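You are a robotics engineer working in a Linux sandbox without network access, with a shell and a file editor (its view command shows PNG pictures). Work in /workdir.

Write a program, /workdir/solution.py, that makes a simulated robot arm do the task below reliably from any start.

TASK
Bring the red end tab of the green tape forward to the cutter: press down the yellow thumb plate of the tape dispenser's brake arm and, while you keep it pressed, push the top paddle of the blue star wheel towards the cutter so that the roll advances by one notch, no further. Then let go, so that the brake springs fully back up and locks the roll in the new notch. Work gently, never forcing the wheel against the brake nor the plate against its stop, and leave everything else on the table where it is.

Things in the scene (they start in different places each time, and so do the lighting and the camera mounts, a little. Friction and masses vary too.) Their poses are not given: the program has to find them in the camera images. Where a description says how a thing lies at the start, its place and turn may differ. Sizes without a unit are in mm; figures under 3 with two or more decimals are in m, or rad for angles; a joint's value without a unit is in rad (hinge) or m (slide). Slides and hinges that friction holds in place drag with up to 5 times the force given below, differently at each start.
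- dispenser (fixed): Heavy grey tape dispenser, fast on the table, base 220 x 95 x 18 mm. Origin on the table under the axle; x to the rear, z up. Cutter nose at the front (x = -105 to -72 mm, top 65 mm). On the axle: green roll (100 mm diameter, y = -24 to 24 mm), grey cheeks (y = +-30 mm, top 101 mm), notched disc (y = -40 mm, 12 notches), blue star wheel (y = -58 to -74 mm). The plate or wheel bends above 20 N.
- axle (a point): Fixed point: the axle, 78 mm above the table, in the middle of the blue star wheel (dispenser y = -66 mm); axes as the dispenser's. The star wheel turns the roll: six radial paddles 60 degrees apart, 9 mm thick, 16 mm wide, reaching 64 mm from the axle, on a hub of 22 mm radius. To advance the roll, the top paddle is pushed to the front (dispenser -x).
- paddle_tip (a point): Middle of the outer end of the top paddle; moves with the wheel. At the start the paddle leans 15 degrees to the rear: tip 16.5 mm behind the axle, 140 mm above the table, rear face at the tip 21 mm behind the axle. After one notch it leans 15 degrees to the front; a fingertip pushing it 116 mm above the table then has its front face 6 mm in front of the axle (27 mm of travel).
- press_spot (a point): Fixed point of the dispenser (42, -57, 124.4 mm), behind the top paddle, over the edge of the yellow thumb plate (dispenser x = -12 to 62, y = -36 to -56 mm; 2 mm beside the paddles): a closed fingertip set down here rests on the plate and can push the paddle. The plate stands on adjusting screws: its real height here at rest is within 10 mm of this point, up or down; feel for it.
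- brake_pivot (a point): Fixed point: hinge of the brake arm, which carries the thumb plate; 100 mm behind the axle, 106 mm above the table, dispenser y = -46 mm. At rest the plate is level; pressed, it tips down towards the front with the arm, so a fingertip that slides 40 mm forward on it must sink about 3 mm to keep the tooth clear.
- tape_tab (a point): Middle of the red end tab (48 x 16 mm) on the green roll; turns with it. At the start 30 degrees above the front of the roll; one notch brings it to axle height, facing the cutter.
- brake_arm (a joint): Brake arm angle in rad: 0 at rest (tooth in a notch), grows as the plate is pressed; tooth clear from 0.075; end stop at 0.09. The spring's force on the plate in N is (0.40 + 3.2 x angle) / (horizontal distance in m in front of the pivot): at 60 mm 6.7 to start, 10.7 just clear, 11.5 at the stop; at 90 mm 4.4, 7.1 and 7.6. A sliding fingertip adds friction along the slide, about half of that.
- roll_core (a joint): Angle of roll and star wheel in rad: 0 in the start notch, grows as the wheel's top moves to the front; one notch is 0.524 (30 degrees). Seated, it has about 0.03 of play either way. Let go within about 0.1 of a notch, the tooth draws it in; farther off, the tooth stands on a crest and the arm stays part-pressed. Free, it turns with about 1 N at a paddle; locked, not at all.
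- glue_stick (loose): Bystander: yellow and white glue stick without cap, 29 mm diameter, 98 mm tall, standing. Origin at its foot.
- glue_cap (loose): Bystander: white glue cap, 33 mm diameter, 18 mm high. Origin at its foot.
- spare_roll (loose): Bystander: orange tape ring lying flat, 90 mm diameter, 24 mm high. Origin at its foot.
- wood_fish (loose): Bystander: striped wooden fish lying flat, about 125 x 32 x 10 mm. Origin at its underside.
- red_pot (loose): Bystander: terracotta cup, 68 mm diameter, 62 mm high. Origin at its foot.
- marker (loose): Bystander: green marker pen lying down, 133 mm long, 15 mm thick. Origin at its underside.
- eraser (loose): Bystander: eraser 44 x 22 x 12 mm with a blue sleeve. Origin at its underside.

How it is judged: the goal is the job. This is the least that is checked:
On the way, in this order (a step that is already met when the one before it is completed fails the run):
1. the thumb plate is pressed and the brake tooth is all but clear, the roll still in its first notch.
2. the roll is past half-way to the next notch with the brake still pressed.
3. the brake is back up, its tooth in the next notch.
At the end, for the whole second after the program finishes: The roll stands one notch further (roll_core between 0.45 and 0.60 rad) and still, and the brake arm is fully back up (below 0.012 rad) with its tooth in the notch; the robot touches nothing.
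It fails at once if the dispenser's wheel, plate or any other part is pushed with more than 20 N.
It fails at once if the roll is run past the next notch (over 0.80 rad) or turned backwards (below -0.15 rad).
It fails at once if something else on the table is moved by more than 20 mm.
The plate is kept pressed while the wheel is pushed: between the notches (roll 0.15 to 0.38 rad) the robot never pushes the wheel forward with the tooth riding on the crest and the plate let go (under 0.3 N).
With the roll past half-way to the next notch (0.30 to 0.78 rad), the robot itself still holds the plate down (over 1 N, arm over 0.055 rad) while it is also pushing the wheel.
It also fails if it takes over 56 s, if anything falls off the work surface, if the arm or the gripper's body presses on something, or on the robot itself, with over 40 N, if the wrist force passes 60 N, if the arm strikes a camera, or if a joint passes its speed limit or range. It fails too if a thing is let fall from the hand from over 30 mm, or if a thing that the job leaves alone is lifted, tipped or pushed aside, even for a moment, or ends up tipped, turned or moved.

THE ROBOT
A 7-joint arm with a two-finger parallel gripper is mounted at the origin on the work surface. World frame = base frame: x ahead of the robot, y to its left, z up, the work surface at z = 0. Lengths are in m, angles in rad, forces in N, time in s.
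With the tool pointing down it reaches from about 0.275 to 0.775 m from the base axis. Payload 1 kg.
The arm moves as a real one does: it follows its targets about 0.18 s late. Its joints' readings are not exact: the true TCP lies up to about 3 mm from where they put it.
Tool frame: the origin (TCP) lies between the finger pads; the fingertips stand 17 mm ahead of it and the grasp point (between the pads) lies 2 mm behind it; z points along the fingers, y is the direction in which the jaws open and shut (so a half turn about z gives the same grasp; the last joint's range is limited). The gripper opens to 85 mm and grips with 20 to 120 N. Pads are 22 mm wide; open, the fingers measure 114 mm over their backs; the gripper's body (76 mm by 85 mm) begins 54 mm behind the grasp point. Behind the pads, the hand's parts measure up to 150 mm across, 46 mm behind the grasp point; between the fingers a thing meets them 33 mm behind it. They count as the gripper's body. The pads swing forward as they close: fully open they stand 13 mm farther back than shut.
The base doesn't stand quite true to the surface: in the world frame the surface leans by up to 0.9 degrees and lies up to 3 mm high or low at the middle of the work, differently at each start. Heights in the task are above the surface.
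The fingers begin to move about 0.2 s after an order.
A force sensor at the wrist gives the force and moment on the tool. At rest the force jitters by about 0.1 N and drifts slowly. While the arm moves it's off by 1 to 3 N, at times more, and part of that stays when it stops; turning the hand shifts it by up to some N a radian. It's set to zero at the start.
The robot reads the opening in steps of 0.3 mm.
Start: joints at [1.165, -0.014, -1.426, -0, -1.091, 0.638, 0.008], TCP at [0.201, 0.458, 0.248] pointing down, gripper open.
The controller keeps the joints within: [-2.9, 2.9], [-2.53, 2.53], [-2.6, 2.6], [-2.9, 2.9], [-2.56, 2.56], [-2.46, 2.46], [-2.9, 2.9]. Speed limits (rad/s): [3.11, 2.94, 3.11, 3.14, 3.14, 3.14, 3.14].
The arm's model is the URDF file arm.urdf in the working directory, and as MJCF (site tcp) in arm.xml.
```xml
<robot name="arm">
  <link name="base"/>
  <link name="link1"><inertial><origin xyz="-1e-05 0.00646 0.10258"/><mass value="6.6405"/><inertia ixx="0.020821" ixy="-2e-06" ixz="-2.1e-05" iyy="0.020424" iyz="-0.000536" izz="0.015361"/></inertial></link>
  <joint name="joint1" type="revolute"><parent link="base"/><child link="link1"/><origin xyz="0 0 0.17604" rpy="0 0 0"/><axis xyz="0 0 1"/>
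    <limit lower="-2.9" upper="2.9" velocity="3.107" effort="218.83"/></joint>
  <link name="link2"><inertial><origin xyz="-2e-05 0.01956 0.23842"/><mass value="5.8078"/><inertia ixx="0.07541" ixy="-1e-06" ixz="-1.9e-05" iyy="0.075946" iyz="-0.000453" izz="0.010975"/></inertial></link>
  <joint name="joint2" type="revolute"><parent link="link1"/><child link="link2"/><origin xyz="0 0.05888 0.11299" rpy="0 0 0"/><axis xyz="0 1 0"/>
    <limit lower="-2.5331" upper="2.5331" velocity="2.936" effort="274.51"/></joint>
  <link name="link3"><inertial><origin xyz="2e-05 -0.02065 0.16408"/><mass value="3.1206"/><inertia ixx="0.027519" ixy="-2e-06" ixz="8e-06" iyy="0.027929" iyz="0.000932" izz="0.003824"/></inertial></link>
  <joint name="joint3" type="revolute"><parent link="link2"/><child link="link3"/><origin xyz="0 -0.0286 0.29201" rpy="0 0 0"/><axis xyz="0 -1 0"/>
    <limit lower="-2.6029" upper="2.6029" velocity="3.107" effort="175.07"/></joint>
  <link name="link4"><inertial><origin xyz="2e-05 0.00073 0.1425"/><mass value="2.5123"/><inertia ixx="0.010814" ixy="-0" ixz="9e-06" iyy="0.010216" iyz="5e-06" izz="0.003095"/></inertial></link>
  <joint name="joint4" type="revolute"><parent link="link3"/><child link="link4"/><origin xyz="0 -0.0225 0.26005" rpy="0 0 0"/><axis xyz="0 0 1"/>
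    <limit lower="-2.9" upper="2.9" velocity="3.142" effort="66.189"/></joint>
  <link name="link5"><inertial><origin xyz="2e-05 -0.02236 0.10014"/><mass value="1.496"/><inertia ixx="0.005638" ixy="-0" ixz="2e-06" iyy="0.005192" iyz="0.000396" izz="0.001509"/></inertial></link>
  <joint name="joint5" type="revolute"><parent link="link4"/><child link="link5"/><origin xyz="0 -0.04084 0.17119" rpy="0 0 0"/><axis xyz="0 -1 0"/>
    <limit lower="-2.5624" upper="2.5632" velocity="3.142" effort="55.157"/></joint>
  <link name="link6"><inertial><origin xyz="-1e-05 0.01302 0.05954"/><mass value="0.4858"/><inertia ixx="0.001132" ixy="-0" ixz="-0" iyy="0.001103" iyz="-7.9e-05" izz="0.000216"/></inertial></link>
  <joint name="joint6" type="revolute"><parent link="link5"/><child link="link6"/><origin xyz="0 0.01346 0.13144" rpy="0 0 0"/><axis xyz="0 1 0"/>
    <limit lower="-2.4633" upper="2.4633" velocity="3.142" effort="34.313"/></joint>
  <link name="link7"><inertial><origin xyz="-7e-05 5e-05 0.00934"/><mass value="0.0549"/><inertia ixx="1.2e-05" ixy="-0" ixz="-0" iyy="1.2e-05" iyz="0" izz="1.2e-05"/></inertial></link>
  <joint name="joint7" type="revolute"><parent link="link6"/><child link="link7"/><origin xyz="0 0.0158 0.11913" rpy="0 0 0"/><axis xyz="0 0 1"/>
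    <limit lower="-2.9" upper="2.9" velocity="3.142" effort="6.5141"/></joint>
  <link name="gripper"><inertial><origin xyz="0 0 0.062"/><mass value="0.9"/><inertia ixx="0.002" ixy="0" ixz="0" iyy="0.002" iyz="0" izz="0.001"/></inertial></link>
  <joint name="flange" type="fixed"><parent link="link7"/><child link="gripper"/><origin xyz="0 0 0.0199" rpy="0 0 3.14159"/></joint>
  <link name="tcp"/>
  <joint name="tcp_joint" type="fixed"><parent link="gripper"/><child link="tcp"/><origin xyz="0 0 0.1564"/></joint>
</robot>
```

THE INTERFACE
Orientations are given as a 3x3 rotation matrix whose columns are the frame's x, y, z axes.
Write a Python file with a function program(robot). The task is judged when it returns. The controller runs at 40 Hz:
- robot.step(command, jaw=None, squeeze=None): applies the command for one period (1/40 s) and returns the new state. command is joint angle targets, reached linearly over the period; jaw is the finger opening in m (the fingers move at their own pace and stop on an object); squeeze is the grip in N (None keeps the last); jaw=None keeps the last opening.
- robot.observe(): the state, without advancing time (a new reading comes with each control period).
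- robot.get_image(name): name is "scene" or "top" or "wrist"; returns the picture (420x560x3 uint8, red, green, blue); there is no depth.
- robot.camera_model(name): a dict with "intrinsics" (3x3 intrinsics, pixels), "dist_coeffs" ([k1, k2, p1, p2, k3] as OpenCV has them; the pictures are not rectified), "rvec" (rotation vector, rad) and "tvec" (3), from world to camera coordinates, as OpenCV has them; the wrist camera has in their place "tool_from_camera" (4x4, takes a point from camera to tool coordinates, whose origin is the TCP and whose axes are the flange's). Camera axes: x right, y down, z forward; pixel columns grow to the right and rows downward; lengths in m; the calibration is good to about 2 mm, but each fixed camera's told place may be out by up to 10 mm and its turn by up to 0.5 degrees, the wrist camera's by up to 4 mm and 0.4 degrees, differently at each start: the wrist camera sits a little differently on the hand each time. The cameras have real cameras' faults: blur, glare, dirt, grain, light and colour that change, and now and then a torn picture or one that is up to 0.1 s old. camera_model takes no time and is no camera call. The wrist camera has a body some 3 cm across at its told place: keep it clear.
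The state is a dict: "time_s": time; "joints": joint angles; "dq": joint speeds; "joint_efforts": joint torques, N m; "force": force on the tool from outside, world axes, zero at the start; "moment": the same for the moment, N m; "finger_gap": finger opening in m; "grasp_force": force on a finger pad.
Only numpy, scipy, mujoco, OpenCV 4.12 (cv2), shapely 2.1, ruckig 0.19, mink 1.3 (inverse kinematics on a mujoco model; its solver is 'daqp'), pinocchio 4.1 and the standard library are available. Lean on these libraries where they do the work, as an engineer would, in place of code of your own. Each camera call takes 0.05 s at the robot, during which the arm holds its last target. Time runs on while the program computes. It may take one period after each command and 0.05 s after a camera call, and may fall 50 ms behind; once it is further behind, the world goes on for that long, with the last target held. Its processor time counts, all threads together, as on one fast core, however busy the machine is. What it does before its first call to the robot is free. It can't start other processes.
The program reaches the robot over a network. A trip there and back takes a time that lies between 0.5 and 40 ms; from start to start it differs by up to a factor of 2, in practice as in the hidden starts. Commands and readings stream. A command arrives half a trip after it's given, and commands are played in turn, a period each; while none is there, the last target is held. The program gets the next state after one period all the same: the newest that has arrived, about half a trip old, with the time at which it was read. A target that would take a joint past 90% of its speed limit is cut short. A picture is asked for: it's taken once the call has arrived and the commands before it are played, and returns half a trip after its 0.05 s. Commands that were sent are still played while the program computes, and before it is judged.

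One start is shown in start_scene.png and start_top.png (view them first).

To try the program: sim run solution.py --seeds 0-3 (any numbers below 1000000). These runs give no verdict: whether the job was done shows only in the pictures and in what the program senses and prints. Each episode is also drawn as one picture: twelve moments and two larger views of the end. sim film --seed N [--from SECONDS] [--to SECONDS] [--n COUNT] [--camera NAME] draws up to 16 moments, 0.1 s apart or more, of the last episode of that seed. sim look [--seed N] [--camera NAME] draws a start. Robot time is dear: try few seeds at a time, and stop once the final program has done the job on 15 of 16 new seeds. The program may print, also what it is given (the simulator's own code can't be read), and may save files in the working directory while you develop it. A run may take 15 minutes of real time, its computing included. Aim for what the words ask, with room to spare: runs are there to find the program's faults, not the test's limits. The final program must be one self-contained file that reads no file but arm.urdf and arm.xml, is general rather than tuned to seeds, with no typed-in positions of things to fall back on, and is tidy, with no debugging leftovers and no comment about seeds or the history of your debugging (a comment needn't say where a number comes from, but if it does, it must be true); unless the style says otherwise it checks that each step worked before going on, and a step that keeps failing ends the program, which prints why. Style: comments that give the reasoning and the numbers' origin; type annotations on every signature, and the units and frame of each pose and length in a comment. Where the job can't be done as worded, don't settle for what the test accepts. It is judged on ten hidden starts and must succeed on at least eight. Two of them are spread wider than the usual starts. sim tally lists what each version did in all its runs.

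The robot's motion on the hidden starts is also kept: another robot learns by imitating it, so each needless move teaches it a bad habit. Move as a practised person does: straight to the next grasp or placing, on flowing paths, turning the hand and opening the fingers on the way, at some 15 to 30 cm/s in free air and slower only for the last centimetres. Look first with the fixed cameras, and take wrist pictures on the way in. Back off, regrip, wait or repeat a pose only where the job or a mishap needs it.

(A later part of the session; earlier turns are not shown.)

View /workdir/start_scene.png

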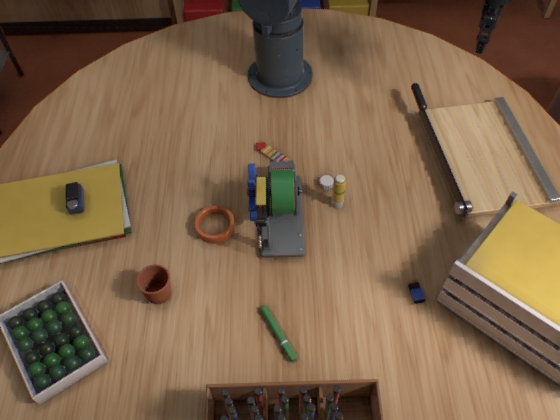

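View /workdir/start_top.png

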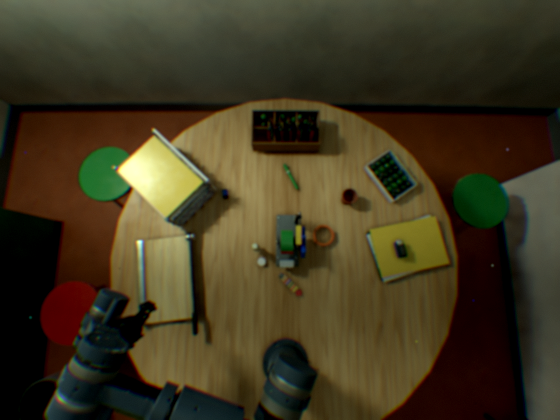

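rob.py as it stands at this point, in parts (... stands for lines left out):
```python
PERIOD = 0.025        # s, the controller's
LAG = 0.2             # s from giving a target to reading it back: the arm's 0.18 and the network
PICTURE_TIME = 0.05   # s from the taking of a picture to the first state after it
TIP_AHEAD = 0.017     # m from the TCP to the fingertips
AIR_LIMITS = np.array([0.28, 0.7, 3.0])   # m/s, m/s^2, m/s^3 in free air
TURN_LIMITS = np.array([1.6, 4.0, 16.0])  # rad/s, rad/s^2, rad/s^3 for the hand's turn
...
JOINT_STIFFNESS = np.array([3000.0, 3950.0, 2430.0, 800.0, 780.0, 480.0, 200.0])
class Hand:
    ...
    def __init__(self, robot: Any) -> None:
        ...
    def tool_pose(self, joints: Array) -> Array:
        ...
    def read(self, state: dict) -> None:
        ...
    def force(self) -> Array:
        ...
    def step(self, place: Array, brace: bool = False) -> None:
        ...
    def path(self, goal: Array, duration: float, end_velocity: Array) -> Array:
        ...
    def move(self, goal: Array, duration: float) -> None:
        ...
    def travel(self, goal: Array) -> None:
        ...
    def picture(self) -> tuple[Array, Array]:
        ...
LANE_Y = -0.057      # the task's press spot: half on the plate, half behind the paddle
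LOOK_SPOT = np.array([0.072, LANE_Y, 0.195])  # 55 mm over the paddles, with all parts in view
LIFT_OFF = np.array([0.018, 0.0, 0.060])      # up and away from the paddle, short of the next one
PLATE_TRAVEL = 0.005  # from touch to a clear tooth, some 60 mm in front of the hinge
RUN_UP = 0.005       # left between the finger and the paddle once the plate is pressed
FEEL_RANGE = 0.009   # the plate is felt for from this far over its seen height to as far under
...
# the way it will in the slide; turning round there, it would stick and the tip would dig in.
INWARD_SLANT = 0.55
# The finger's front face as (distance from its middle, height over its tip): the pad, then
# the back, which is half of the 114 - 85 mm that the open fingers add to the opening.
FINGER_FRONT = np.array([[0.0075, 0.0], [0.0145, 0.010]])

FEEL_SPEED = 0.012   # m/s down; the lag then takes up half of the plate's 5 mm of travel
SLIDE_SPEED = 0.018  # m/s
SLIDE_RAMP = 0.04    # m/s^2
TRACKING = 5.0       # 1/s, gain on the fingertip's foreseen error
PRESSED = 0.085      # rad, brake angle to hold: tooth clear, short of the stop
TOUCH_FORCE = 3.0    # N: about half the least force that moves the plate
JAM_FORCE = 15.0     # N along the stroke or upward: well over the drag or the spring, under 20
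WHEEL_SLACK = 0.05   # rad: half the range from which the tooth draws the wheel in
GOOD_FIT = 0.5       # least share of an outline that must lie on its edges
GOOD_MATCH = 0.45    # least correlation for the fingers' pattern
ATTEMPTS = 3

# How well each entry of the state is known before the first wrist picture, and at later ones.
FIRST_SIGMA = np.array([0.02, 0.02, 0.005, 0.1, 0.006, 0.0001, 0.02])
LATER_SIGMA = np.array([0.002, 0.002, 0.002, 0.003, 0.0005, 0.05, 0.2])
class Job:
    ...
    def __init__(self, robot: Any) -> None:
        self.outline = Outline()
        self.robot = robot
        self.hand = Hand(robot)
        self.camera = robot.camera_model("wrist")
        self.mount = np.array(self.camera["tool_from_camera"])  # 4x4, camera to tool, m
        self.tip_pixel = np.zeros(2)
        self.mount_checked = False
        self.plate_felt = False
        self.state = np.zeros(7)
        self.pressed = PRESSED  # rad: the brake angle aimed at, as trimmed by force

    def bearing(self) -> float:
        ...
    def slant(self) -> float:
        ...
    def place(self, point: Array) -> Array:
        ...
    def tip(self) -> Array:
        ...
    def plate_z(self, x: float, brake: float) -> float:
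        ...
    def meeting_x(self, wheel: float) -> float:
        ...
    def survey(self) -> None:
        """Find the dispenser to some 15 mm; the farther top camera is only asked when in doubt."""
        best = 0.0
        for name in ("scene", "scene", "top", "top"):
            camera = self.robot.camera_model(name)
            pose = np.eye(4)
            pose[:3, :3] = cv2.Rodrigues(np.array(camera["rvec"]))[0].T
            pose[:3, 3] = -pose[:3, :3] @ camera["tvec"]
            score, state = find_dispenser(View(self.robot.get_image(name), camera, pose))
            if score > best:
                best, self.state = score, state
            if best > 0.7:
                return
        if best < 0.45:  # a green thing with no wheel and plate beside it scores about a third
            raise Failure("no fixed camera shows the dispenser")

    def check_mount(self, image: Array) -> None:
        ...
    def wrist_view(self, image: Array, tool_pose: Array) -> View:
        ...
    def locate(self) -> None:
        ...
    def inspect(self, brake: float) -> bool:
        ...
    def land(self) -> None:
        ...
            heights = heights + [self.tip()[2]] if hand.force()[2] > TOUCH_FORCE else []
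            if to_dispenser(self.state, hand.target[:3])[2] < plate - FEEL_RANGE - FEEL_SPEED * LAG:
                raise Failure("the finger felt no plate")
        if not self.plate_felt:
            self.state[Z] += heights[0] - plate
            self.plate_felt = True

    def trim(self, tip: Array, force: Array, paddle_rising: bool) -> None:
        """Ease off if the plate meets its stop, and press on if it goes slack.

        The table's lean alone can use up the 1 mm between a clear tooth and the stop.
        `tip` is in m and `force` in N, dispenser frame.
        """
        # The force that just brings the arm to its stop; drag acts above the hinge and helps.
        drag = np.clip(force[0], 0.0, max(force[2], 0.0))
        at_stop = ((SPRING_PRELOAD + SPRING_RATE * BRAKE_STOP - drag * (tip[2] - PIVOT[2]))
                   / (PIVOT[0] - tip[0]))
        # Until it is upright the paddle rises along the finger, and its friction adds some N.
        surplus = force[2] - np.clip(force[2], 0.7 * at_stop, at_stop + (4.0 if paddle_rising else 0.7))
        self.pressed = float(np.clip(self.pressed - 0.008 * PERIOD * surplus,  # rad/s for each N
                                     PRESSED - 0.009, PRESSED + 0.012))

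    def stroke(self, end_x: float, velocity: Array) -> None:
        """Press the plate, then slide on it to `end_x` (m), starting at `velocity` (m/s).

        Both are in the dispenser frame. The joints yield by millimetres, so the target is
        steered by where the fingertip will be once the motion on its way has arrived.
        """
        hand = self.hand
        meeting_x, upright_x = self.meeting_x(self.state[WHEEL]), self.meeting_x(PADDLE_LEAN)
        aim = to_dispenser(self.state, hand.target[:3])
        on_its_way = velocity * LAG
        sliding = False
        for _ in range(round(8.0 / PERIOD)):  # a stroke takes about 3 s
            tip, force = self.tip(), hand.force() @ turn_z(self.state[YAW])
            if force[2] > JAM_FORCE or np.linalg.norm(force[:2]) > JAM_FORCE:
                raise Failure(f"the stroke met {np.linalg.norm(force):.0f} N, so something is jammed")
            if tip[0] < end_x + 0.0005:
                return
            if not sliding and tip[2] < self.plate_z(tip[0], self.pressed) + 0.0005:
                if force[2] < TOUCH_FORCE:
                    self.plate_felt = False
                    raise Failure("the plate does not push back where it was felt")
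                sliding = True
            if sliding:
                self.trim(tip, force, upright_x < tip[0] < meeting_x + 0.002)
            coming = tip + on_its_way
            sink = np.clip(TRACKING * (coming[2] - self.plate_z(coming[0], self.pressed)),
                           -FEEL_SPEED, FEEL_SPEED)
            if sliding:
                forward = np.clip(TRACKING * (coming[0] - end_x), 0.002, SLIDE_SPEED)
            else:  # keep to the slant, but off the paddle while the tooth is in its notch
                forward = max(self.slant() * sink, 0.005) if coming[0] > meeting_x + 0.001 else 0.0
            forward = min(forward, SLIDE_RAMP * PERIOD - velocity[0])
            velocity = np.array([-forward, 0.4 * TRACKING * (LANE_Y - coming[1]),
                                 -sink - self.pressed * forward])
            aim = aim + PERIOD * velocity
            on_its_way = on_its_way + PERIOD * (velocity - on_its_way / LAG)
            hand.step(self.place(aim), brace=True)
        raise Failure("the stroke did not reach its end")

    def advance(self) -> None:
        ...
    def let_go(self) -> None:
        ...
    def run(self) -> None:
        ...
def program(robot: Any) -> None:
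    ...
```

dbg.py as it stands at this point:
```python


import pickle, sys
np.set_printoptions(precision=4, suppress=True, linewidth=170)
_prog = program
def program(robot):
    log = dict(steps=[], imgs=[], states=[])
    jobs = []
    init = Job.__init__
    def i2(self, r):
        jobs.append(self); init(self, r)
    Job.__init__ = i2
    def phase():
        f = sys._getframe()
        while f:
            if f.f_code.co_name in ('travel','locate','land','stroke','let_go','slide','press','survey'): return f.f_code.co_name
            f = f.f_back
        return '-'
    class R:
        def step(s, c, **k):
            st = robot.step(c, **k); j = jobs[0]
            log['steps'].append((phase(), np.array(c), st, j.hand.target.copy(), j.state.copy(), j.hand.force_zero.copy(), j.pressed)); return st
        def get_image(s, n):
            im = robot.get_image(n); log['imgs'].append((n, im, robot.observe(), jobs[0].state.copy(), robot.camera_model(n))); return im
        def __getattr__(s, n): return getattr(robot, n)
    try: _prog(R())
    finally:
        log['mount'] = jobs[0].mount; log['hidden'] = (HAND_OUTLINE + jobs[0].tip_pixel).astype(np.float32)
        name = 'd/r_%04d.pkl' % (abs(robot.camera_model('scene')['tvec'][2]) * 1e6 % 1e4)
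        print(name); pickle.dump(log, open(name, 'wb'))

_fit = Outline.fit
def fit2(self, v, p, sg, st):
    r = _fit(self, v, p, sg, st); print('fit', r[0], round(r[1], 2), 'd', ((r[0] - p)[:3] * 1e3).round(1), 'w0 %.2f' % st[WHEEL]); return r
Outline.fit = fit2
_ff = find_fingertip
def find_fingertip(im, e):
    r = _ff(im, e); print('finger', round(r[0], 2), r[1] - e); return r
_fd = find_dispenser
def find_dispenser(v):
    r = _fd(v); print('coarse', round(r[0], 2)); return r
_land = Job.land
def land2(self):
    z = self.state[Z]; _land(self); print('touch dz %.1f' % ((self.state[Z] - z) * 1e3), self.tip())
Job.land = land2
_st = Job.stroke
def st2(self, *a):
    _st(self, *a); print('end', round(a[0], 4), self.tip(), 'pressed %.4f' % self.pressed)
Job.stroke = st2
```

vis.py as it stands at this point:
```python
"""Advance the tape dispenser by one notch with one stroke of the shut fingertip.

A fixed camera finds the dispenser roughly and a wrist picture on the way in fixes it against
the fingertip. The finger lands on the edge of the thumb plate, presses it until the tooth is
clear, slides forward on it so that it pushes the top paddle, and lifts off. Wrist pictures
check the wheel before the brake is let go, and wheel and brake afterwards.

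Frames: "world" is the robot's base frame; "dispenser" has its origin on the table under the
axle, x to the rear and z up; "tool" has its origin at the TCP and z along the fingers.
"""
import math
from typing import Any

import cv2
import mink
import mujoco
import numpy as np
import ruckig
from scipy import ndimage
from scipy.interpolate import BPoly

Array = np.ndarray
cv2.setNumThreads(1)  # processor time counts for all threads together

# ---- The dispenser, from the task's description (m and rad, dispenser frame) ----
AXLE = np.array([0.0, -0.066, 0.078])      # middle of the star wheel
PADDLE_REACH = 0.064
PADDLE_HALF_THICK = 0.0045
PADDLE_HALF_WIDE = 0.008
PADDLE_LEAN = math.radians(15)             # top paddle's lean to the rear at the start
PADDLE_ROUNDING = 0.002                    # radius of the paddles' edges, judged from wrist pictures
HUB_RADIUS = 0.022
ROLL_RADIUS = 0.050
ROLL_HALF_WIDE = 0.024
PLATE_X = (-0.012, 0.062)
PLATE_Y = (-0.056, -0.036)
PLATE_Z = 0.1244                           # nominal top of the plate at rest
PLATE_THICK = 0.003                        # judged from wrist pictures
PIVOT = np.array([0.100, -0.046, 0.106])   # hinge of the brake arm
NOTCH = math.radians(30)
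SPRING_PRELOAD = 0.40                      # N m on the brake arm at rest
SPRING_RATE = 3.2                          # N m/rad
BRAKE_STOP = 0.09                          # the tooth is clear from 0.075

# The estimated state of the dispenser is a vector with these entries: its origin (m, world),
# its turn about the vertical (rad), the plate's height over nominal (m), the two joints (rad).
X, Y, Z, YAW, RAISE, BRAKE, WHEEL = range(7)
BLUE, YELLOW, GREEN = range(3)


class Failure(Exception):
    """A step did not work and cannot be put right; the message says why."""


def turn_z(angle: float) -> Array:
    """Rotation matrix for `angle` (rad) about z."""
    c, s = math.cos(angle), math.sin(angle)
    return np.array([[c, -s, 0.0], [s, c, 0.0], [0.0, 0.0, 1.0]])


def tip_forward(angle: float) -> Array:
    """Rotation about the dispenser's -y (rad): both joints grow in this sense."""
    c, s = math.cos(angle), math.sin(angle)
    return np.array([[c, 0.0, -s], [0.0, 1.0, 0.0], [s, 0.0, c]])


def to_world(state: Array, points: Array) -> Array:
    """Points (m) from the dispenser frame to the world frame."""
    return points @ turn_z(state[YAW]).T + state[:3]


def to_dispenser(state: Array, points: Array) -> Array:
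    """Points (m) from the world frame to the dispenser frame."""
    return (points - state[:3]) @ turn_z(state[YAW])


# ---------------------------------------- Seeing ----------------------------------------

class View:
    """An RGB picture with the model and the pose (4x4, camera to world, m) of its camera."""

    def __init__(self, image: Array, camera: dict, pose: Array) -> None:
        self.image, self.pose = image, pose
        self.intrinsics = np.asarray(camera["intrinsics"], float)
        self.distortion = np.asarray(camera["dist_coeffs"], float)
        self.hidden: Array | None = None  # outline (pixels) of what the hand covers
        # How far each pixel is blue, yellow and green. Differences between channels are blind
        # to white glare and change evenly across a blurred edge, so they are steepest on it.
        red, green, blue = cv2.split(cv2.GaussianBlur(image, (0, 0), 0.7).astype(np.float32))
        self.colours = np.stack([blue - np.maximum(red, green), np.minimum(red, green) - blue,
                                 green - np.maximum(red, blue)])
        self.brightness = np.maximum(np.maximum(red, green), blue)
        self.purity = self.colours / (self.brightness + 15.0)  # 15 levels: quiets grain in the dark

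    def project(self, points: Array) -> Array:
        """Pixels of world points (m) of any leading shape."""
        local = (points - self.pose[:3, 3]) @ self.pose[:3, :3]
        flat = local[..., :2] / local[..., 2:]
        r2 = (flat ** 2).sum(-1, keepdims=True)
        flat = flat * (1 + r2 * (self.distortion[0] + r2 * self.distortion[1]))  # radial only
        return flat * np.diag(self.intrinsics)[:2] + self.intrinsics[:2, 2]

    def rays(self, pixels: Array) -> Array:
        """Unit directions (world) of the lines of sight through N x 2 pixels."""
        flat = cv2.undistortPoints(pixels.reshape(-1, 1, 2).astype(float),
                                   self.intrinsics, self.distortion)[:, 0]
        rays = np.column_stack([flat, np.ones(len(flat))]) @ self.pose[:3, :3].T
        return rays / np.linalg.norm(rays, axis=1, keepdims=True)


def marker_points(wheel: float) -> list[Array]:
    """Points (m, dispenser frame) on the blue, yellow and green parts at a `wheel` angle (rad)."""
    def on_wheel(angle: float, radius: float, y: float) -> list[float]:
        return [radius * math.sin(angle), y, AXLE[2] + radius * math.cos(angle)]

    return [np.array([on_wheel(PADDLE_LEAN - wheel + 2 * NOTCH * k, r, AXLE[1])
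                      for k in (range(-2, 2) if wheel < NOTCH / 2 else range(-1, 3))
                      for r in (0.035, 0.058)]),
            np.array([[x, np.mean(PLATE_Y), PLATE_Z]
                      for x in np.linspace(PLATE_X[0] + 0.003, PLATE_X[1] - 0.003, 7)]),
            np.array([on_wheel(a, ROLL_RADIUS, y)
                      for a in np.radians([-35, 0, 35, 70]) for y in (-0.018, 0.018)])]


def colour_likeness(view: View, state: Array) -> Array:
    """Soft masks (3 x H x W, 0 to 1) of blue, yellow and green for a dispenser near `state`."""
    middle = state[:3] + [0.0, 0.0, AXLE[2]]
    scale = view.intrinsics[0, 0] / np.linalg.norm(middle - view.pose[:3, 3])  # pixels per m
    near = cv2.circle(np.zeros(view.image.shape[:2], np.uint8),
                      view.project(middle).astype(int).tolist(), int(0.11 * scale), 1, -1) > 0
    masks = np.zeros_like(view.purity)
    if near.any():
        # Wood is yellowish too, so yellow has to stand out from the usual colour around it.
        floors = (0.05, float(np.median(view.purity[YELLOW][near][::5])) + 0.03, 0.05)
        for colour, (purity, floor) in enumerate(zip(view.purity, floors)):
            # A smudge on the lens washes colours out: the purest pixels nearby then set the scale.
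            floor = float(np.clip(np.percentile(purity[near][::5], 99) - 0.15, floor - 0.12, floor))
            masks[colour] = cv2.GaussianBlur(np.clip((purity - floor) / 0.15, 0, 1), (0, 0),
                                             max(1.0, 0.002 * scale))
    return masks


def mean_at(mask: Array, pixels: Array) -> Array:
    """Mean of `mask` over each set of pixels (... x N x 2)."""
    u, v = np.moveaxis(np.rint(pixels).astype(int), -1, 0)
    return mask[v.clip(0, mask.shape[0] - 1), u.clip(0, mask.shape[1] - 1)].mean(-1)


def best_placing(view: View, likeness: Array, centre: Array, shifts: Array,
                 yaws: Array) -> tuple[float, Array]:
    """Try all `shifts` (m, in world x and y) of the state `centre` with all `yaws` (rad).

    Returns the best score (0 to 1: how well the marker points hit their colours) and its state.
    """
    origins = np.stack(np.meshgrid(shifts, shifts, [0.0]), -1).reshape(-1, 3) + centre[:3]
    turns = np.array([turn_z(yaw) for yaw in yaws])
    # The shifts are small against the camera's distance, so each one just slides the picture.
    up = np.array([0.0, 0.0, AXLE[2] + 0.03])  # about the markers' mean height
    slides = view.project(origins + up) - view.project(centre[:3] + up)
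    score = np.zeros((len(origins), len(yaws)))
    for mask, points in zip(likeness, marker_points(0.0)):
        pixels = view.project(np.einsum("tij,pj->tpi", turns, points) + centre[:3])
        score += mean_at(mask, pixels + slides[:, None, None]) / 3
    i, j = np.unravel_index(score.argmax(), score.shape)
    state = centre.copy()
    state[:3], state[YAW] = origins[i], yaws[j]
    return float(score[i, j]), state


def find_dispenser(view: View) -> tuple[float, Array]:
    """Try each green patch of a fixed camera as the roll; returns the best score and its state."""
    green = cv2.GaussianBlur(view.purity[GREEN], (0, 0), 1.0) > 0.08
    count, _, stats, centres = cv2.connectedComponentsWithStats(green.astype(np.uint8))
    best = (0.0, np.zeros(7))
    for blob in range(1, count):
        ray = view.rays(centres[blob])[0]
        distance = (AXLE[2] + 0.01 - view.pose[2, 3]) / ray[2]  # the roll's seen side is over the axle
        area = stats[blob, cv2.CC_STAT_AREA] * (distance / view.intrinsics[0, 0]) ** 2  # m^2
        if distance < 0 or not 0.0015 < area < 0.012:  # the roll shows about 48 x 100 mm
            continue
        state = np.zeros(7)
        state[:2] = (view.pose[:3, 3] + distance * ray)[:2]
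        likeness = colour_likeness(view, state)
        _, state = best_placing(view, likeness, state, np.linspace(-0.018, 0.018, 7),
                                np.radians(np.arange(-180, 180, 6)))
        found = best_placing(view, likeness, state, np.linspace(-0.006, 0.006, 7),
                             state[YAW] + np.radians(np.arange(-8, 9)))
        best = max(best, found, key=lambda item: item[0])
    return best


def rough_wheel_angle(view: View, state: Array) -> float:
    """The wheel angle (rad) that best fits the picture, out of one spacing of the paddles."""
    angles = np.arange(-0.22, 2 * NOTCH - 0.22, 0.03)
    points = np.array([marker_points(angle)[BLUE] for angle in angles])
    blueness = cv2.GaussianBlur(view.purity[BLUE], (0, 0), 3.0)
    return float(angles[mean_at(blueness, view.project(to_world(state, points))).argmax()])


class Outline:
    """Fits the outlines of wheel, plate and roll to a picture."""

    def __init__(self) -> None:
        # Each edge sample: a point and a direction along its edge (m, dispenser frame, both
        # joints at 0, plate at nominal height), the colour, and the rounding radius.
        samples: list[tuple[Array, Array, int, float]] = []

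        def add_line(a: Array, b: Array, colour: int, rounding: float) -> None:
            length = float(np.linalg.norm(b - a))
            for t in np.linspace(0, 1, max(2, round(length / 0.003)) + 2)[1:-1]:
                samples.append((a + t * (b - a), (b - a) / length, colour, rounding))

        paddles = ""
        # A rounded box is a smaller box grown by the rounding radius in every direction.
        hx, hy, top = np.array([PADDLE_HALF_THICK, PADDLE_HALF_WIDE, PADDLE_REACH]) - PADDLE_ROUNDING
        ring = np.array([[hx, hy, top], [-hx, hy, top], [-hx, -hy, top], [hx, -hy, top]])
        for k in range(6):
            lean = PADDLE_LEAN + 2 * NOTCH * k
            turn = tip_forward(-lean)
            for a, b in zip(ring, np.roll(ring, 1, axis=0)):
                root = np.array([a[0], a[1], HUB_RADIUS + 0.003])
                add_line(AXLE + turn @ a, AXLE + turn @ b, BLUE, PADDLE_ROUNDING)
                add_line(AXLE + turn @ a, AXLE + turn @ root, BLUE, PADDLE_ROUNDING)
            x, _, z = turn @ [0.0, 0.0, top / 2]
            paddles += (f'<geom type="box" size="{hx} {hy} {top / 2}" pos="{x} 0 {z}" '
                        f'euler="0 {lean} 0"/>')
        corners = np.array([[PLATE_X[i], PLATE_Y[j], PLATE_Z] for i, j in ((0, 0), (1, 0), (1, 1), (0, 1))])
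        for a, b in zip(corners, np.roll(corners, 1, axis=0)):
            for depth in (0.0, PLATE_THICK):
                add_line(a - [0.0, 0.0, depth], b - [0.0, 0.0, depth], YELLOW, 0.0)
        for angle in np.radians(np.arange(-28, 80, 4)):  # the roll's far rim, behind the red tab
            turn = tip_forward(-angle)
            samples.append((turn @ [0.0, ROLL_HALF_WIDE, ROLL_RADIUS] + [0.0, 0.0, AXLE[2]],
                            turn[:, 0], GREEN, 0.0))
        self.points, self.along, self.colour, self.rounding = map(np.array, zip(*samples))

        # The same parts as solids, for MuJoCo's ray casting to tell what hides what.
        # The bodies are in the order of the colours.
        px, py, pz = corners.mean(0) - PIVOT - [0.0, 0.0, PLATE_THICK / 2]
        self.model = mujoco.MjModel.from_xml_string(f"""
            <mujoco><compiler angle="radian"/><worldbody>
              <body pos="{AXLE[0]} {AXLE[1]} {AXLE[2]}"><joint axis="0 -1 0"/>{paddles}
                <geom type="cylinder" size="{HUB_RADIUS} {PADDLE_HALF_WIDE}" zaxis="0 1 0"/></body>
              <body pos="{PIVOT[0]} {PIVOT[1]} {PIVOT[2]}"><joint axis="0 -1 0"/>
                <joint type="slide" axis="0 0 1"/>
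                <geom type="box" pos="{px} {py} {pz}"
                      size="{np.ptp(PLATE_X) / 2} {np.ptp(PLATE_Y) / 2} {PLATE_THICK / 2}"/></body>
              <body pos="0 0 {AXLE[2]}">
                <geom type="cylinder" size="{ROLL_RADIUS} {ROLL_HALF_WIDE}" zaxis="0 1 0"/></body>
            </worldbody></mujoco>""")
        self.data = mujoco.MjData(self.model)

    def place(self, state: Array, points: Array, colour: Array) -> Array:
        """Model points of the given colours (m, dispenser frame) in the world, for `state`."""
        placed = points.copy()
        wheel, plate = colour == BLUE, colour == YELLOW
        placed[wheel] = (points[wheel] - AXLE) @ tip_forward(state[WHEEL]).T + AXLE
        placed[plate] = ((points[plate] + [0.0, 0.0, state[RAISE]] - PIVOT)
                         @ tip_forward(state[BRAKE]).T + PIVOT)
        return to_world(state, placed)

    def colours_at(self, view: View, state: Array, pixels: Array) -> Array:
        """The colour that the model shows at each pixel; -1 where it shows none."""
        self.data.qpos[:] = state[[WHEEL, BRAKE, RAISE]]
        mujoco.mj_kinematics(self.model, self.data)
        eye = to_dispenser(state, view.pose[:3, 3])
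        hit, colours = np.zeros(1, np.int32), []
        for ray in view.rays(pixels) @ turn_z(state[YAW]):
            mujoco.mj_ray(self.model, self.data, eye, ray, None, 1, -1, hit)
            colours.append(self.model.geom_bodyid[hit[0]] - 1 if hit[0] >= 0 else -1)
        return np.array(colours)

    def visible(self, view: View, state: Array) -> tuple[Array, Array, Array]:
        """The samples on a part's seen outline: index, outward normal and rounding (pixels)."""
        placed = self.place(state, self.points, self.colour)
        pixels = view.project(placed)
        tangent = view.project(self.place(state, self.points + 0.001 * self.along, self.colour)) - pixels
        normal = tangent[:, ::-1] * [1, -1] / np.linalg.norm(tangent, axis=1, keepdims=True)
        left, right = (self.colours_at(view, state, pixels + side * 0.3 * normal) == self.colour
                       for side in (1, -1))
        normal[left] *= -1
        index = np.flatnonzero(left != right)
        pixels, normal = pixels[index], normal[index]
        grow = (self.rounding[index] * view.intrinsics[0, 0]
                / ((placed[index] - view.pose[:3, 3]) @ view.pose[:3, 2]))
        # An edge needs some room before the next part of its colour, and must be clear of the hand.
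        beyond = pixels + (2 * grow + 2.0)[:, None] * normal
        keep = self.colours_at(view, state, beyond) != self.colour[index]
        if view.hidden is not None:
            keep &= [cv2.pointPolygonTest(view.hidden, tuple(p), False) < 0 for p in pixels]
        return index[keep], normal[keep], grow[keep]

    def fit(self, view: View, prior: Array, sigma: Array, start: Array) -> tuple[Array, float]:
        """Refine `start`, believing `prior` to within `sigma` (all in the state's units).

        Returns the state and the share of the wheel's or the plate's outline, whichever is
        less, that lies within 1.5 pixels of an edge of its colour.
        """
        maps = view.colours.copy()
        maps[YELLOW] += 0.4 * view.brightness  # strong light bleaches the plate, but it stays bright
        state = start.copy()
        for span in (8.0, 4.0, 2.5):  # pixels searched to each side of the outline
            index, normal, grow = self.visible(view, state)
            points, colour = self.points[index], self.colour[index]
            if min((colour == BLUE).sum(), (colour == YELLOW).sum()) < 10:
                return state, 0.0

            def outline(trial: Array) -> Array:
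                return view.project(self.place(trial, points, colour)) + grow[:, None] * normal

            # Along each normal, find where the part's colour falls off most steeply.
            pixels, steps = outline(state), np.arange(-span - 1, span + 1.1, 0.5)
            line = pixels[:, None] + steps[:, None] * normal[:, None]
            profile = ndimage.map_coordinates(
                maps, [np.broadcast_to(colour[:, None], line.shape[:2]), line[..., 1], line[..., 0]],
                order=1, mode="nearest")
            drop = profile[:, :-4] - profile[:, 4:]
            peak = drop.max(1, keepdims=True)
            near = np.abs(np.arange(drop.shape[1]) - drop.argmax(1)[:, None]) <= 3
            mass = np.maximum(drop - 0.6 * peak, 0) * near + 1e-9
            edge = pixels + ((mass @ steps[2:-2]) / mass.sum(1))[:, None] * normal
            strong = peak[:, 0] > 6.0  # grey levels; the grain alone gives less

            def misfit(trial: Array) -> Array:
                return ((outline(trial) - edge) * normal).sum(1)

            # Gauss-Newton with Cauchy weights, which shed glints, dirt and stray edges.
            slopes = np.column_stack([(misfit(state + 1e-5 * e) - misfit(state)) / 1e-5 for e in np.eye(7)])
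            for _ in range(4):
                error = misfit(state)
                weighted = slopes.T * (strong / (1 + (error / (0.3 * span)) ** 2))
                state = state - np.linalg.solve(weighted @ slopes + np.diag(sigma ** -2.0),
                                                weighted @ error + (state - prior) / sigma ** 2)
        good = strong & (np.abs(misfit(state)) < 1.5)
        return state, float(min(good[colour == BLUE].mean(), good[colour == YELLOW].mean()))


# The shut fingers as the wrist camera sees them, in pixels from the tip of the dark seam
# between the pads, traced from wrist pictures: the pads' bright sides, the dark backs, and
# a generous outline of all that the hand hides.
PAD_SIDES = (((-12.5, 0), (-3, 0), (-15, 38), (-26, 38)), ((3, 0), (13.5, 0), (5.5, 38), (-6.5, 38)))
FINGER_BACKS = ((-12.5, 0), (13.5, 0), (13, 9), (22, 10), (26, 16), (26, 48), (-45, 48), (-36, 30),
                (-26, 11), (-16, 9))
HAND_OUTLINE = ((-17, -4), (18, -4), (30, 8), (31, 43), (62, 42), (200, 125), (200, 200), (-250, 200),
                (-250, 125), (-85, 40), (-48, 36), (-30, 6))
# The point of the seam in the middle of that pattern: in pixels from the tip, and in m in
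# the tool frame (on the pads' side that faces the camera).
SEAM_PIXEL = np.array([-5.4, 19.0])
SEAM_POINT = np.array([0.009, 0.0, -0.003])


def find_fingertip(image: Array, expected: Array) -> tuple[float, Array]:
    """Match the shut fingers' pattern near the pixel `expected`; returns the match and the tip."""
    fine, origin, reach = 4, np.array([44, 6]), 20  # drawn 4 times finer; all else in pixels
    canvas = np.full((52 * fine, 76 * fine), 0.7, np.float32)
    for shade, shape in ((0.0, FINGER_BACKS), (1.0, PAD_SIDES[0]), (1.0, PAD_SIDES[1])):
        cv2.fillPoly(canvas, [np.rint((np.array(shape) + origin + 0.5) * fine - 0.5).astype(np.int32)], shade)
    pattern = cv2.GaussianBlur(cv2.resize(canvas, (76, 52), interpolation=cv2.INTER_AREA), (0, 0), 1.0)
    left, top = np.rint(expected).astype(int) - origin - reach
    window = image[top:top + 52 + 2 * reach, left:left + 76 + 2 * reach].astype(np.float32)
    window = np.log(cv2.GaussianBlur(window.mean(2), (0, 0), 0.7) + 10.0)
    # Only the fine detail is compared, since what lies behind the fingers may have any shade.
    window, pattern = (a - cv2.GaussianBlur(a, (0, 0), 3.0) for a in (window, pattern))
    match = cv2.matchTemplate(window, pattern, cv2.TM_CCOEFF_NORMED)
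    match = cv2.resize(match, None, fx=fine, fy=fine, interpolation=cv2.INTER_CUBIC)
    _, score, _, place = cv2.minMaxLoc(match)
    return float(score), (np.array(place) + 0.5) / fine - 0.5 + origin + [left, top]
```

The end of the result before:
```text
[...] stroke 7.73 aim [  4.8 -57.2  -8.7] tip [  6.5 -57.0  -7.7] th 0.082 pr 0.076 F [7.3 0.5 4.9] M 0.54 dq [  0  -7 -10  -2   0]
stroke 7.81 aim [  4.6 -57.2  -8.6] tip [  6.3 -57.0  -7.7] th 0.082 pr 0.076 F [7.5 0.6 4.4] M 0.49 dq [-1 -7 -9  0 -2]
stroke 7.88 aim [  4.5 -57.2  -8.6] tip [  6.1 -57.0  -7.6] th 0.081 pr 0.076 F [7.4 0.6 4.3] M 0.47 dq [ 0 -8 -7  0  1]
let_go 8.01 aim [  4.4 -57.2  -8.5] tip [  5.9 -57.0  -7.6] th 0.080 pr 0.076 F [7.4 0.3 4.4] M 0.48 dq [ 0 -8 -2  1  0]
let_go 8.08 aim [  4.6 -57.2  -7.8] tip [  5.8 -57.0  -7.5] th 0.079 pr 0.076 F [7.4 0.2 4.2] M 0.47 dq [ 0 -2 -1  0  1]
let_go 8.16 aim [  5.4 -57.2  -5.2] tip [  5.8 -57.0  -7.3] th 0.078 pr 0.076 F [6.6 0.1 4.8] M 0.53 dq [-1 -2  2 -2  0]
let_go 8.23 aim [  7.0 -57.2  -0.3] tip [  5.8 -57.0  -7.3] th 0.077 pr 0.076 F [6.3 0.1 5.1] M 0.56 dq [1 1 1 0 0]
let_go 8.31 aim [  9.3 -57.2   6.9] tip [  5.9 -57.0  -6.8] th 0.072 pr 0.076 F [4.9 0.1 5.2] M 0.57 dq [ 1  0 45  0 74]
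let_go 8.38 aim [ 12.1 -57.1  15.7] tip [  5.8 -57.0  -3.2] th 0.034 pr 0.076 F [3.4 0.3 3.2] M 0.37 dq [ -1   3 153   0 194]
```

```bash
cd /workdir; python3 - <<'E'
s=open('rob.py').read()
def rep(a,b):
    global s
    assert s.count(a)==1,(a,s.count(a)); s=s.replace(a,b)
rep("""SLIDE_SPEED = 0.018  # m/s
""","""MEET_SPEED = 0.008   # m/s: the paddle's load lifts the tip, so it has to come on slowly
SLIDE_SPEED = 0.022  # m/s once the wheel turns
""")
rep("""PRESSED = 0.085      # rad, brake angle to hold: tooth clear, short of the stop
""","""# Brake angles to hold (rad), between a clear tooth and the stop: on the deep side where the
# tooth leaves its notch, and midway at the end, where the table's lean tells most.
PRESSED_FIRST = 0.086
PRESSED = 0.0825
""")
rep("""JAM_FORCE = 15.0     # N along the stroke or upward: well over the drag or the spring, under 20
""","""JAM_FORCE = 17.0     # N on the plate: spring and drag make about 12, and it bends above 20
PADDLE_FORCE = 6.0   # N more while the paddle, which bears it, is pushed
PADDLE_RUB = 4.0     # N up or down that the paddle's friction may add; about 3 was measured
""")
rep("""        self.pressed = PRESSED  # rad: the brake angle aimed at, as trimmed by force
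""","""        self.deeper = 0.0  # rad added to the brake angle aimed at, as the force asks
""")
rep("paddle_rising: bool","pushing: bool")
rep("""        The table's lean alone can use up the 1 mm between a clear tooth and the stop.
        `tip` is in m and `force` in N, dispenser frame.
""","""        `tip` is in m and `force` in N, dispenser frame; `pushing` says the paddle is met.
""")
a=s.index("        # Until it is upright"); b=s.index("    def stroke")
s=s[:a]+"""        most = at_stop + (PADDLE_RUB if pushing else 0.7)  # 0.7 N: the sensor's error at this pace
        surplus = force[2] - np.clip(force[2], at_stop - PADDLE_RUB, most)
        self.deeper -= 0.008 * PERIOD * surplus  # rad/s for each N
        self.deeper = float(np.clip(self.deeper, -0.006, 0.012))  # too deep is the lesser harm

"""+s[b:]
rep("meeting_x, upright_x = self.meeting_x(self.state[WHEEL]), self.meeting_x(PADDLE_LEAN)","meeting_x = self.meeting_x(self.state[WHEEL])\n        first_x, last_x = self.meeting_x(0.1), self.meeting_x(NOTCH)")
rep("""            if force[2] > JAM_FORCE or np.linalg.norm(force[:2]) > JAM_FORCE:
""","""            pushing = tip[0] < meeting_x + 0.002
            pressed = np.interp(tip[0], [last_x, first_x], [PRESSED, PRESSED_FIRST]) + self.deeper
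            if np.linalg.norm(force) > JAM_FORCE + pushing * PADDLE_FORCE:
""")
rep("end_x + 0.0005:","end_x + 0.0006:  # m: the motion on its way makes up the rest")
s=s.replace("self.pressed","pressed")
rep("self.trim(tip, force, upright_x < tip[0] < meeting_x + 0.002)","self.trim(tip, force, pushing)")
rep("""                forward = np.clip(TRACKING * (coming[0] - end_x), 0.002, SLIDE_SPEED)
""","""                fastest = MEET_SPEED if tip[0] > meeting_x - 0.001 else SLIDE_SPEED
                forward = np.clip(TRACKING * (coming[0] - end_x), 0.004, fastest)
""")
rep('("scene", "scene", "top", "top")','("scene", "top", "scene", "top")')
open('rob.py','w').write(s)
s=open('vis.py').read()
rep("""# the tool frame (on the pads' side that faces the camera).""","""# the tool frame (on the pads' side that faces the camera; x and z are estimates).""")
open('vis.py','w').write(s)
E
sed -i 's/j.pressed/j.deeper/; s/self.pressed/self.deeper/; s/pressed %.4f/deeper %.4f/' dbg.py
cat > summ.py <<'E'
import sys,pickle,re
exec(open('vis.py').read()+open('rob.py').read())
txt=open(sys.argv[1]).read()
for seed,n in zip(re.findall(r'^seed (\d+): ',txt,re.M),re.findall(r'r_(\d+)',txt)):
    L=pickle.load(open(f'd/r_{n}.pkl','rb'))
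    class R:
        def observe(s): return L['steps'][0][2]
    H=Hand(R()); s=L['steps'][-1][4]; z0=L['steps'][-1][5]; pl=PLATE_Z+s[RAISE]; A=[]
    for ph,c,st,tg,_,_,pr in L['steps']:
        H.read(st); t=to_dispenser(s,H.tip); F=(st['force']-z0)@turn_z(s[YAW])
        if ph=='stroke': A.append([t[0],(pl-t[2])/(.1-t[0]),*F,np.linalg.norm(F),F[2]*(.1-t[0])+F[0]*(t[2]-.106)])
    A=np.array(A); p=A[A[:,0]<.036]; b=A[(A[:,0]<.04)&(A[:,0]>.038)]
    print(seed,n,'raise %.1f'%(s[RAISE]*1e3),'th push %.3f..%.3f'%(p[:,1].min(),p[:,1].max()),'before paddle th %.3f M %.2f'%(b[:,1].mean(),b[:,6].mean()),'Fz push %.1f..%.1f'%(p[:,4].min(),p[:,4].max()),'Fmax %.1f'%A[:,5].max(),'dur %.1f'%(len(A)/40))
E
cat vis.py rob.py dbg.py > dev.py; sim run dev.py --seeds 118,5,6,7 > o.txt; grep -v drawn o.txt; python3 summ.py o.txt
```

```text
seed 118: ran (10.49 s, 0.1 s of it while the program computed)
  peaks (forces smoothed over 0.04 s; joint_speed as a share of its limit): {'wrist_N': 15.3, 'joint_speed': 0.31}
  printed:
    coarse 0.98
    finger 0.63 [-6.0538 -1.204 ]
    fit [ 0.5077  0.1999 -0.0017  0.1351  0.0049 -0.     -0.0095] 0.83 d [ 0.1  7.9 -1.7] w0 0.00
    touch dz 3.4 [ 0.0457 -0.057   0.1292]
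    end 0.0054 [ 0.006  -0.057   0.1212] deeper 0.0000
    fit [ 0.5088  0.1997 -0.0007  0.1362  0.0053  0.0802  0.5089] 0.67 d [ 1.1 -0.2 -2.4] w0 0.53
    fit [ 0.5084  0.1993 -0.0001  0.1345  0.005   0.0063  0.5283] 0.81 d [ 0.7 -0.6 -1.8] w0 0.53
    Done: wheel seen at 0.528 rad, brake at 0.006 rad.
    d/r_7067.pkl
seed 5: ran (10.46 s, 0.15 s of it while the program computed)
  peaks (forces smoothed over 0.04 s; joint_speed as a share of its limit): {'wrist_N': 14.69, 'joint_speed': 0.32}
  printed:
    coarse 1.0
    finger 0.72 [-1.0547 -5.7104]
    fit [ 0.4738  0.1507  0.0005 -0.1126 -0.0085 -0.     -0.01  ] 0.81 d [-6.3  4.4  0.5] w0 0.00
    touch dz 1.0 [ 0.0445 -0.0569  0.1158]
    end 0.0089 [ 0.0094 -0.057   0.1082] deeper 0.0000
    fit [ 0.4743  0.152   0.0004 -0.1126 -0.0085  0.0781  0.5137] 0.67 d [ 0.5  1.3 -1.1] w0 0.50
    fit [ 0.4739  0.1511  0.0008 -0.1101 -0.0084  0.0134  0.5215] 0.86 d [ 0.1  0.4 -0.7] w0 0.50
    Done: wheel seen at 0.522 rad, brake at 0.013 rad.
    d/r_1182.pkl
seed 6: ran (11.0 s, 0.07 s of it while the program computed)
  peaks (forces smoothed over 0.04 s; joint_speed as a share of its limit): {'wrist_N': 13.28, 'joint_speed': 0.27}
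  printed:
    coarse 0.85
    finger 0.74 [-1.3072  3.7819]
    fit [ 0.522   0.0406  0.0056 -0.2661  0.0075 -0.     -0.0125] 0.92 d [-5.3  0.1  5.6] w0 0.00
    touch dz -1.7 [ 0.0431 -0.057   0.1318]
    end 0.0048 [ 0.0054 -0.057   0.1238] deeper -0.0000
    fit [ 0.5223  0.0412  0.0059 -0.2629  0.0079  0.0751  0.5108] 0.68 d [0.3 0.6 2. ] w0 0.47
    fit [ 0.5222  0.041   0.0049 -0.2644  0.0077 -0.0105  0.5151] 0.87 d [0.2 0.4 1.1] w0 0.50
    Done: wheel seen at 0.515 rad, brake at -0.010 rad.
    d/r_0682.pkl
seed 7: ran (10.36 s, 0.05 s of it while the program computed)
  peaks (forces smoothed over 0.04 s; joint_speed as a share of its limit): {'wrist_N': 14.45, 'joint_speed': 0.34}
  printed:
    coarse 0.99
    finger 0.73 [-5.5549  1.5327]
    fit [ 0.5372  0.2086  0.0044  0.0166 -0.0051  0.     -0.002 ] 0.82 d [ 2.7 -8.1  4.4] w0 0.00
    touch dz 1.6 [ 0.0446 -0.0581  0.1192]
    end 0.008 [ 0.0086 -0.057   0.1116] deeper 0.0000
    fit [ 0.5377  0.2091  0.0043  0.0175 -0.0049  0.051   0.5052] 0.78 d [ 0.5  0.5 -1.7] w0 0.47
    fit [ 0.5372  0.2088  0.0047  0.0186 -0.0047 -0.0015  0.5304] 0.87 d [ 0.1  0.2 -1.4] w0 0.53
    Done: wheel seen at 0.530 rad, brake at -0.001 rad.
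    d/r_2619.pkl
4 run
118 7067 raise 4.9 th push 0.079..0.088 before paddle th 0.084 M 0.68 Fz push 7.2..11.7 Fmax 15.2 dur 3.8
5 1182 raise -8.5 th push 0.082..0.088 before paddle th 0.083 M 0.66 Fz push 8.0..11.2 Fmax 14.6 dur 3.5
6 0682 raise 7.5 th push 0.079..0.086 before paddle th 0.080 M 0.65 Fz push 7.7..10.3 Fmax 13.5 dur 3.5
7 2619 raise -5.1 th push 0.081..0.088 before paddle th 0.083 M 0.66 Fz push 8.2..11.6 Fmax 14.8 dur 3.5
```

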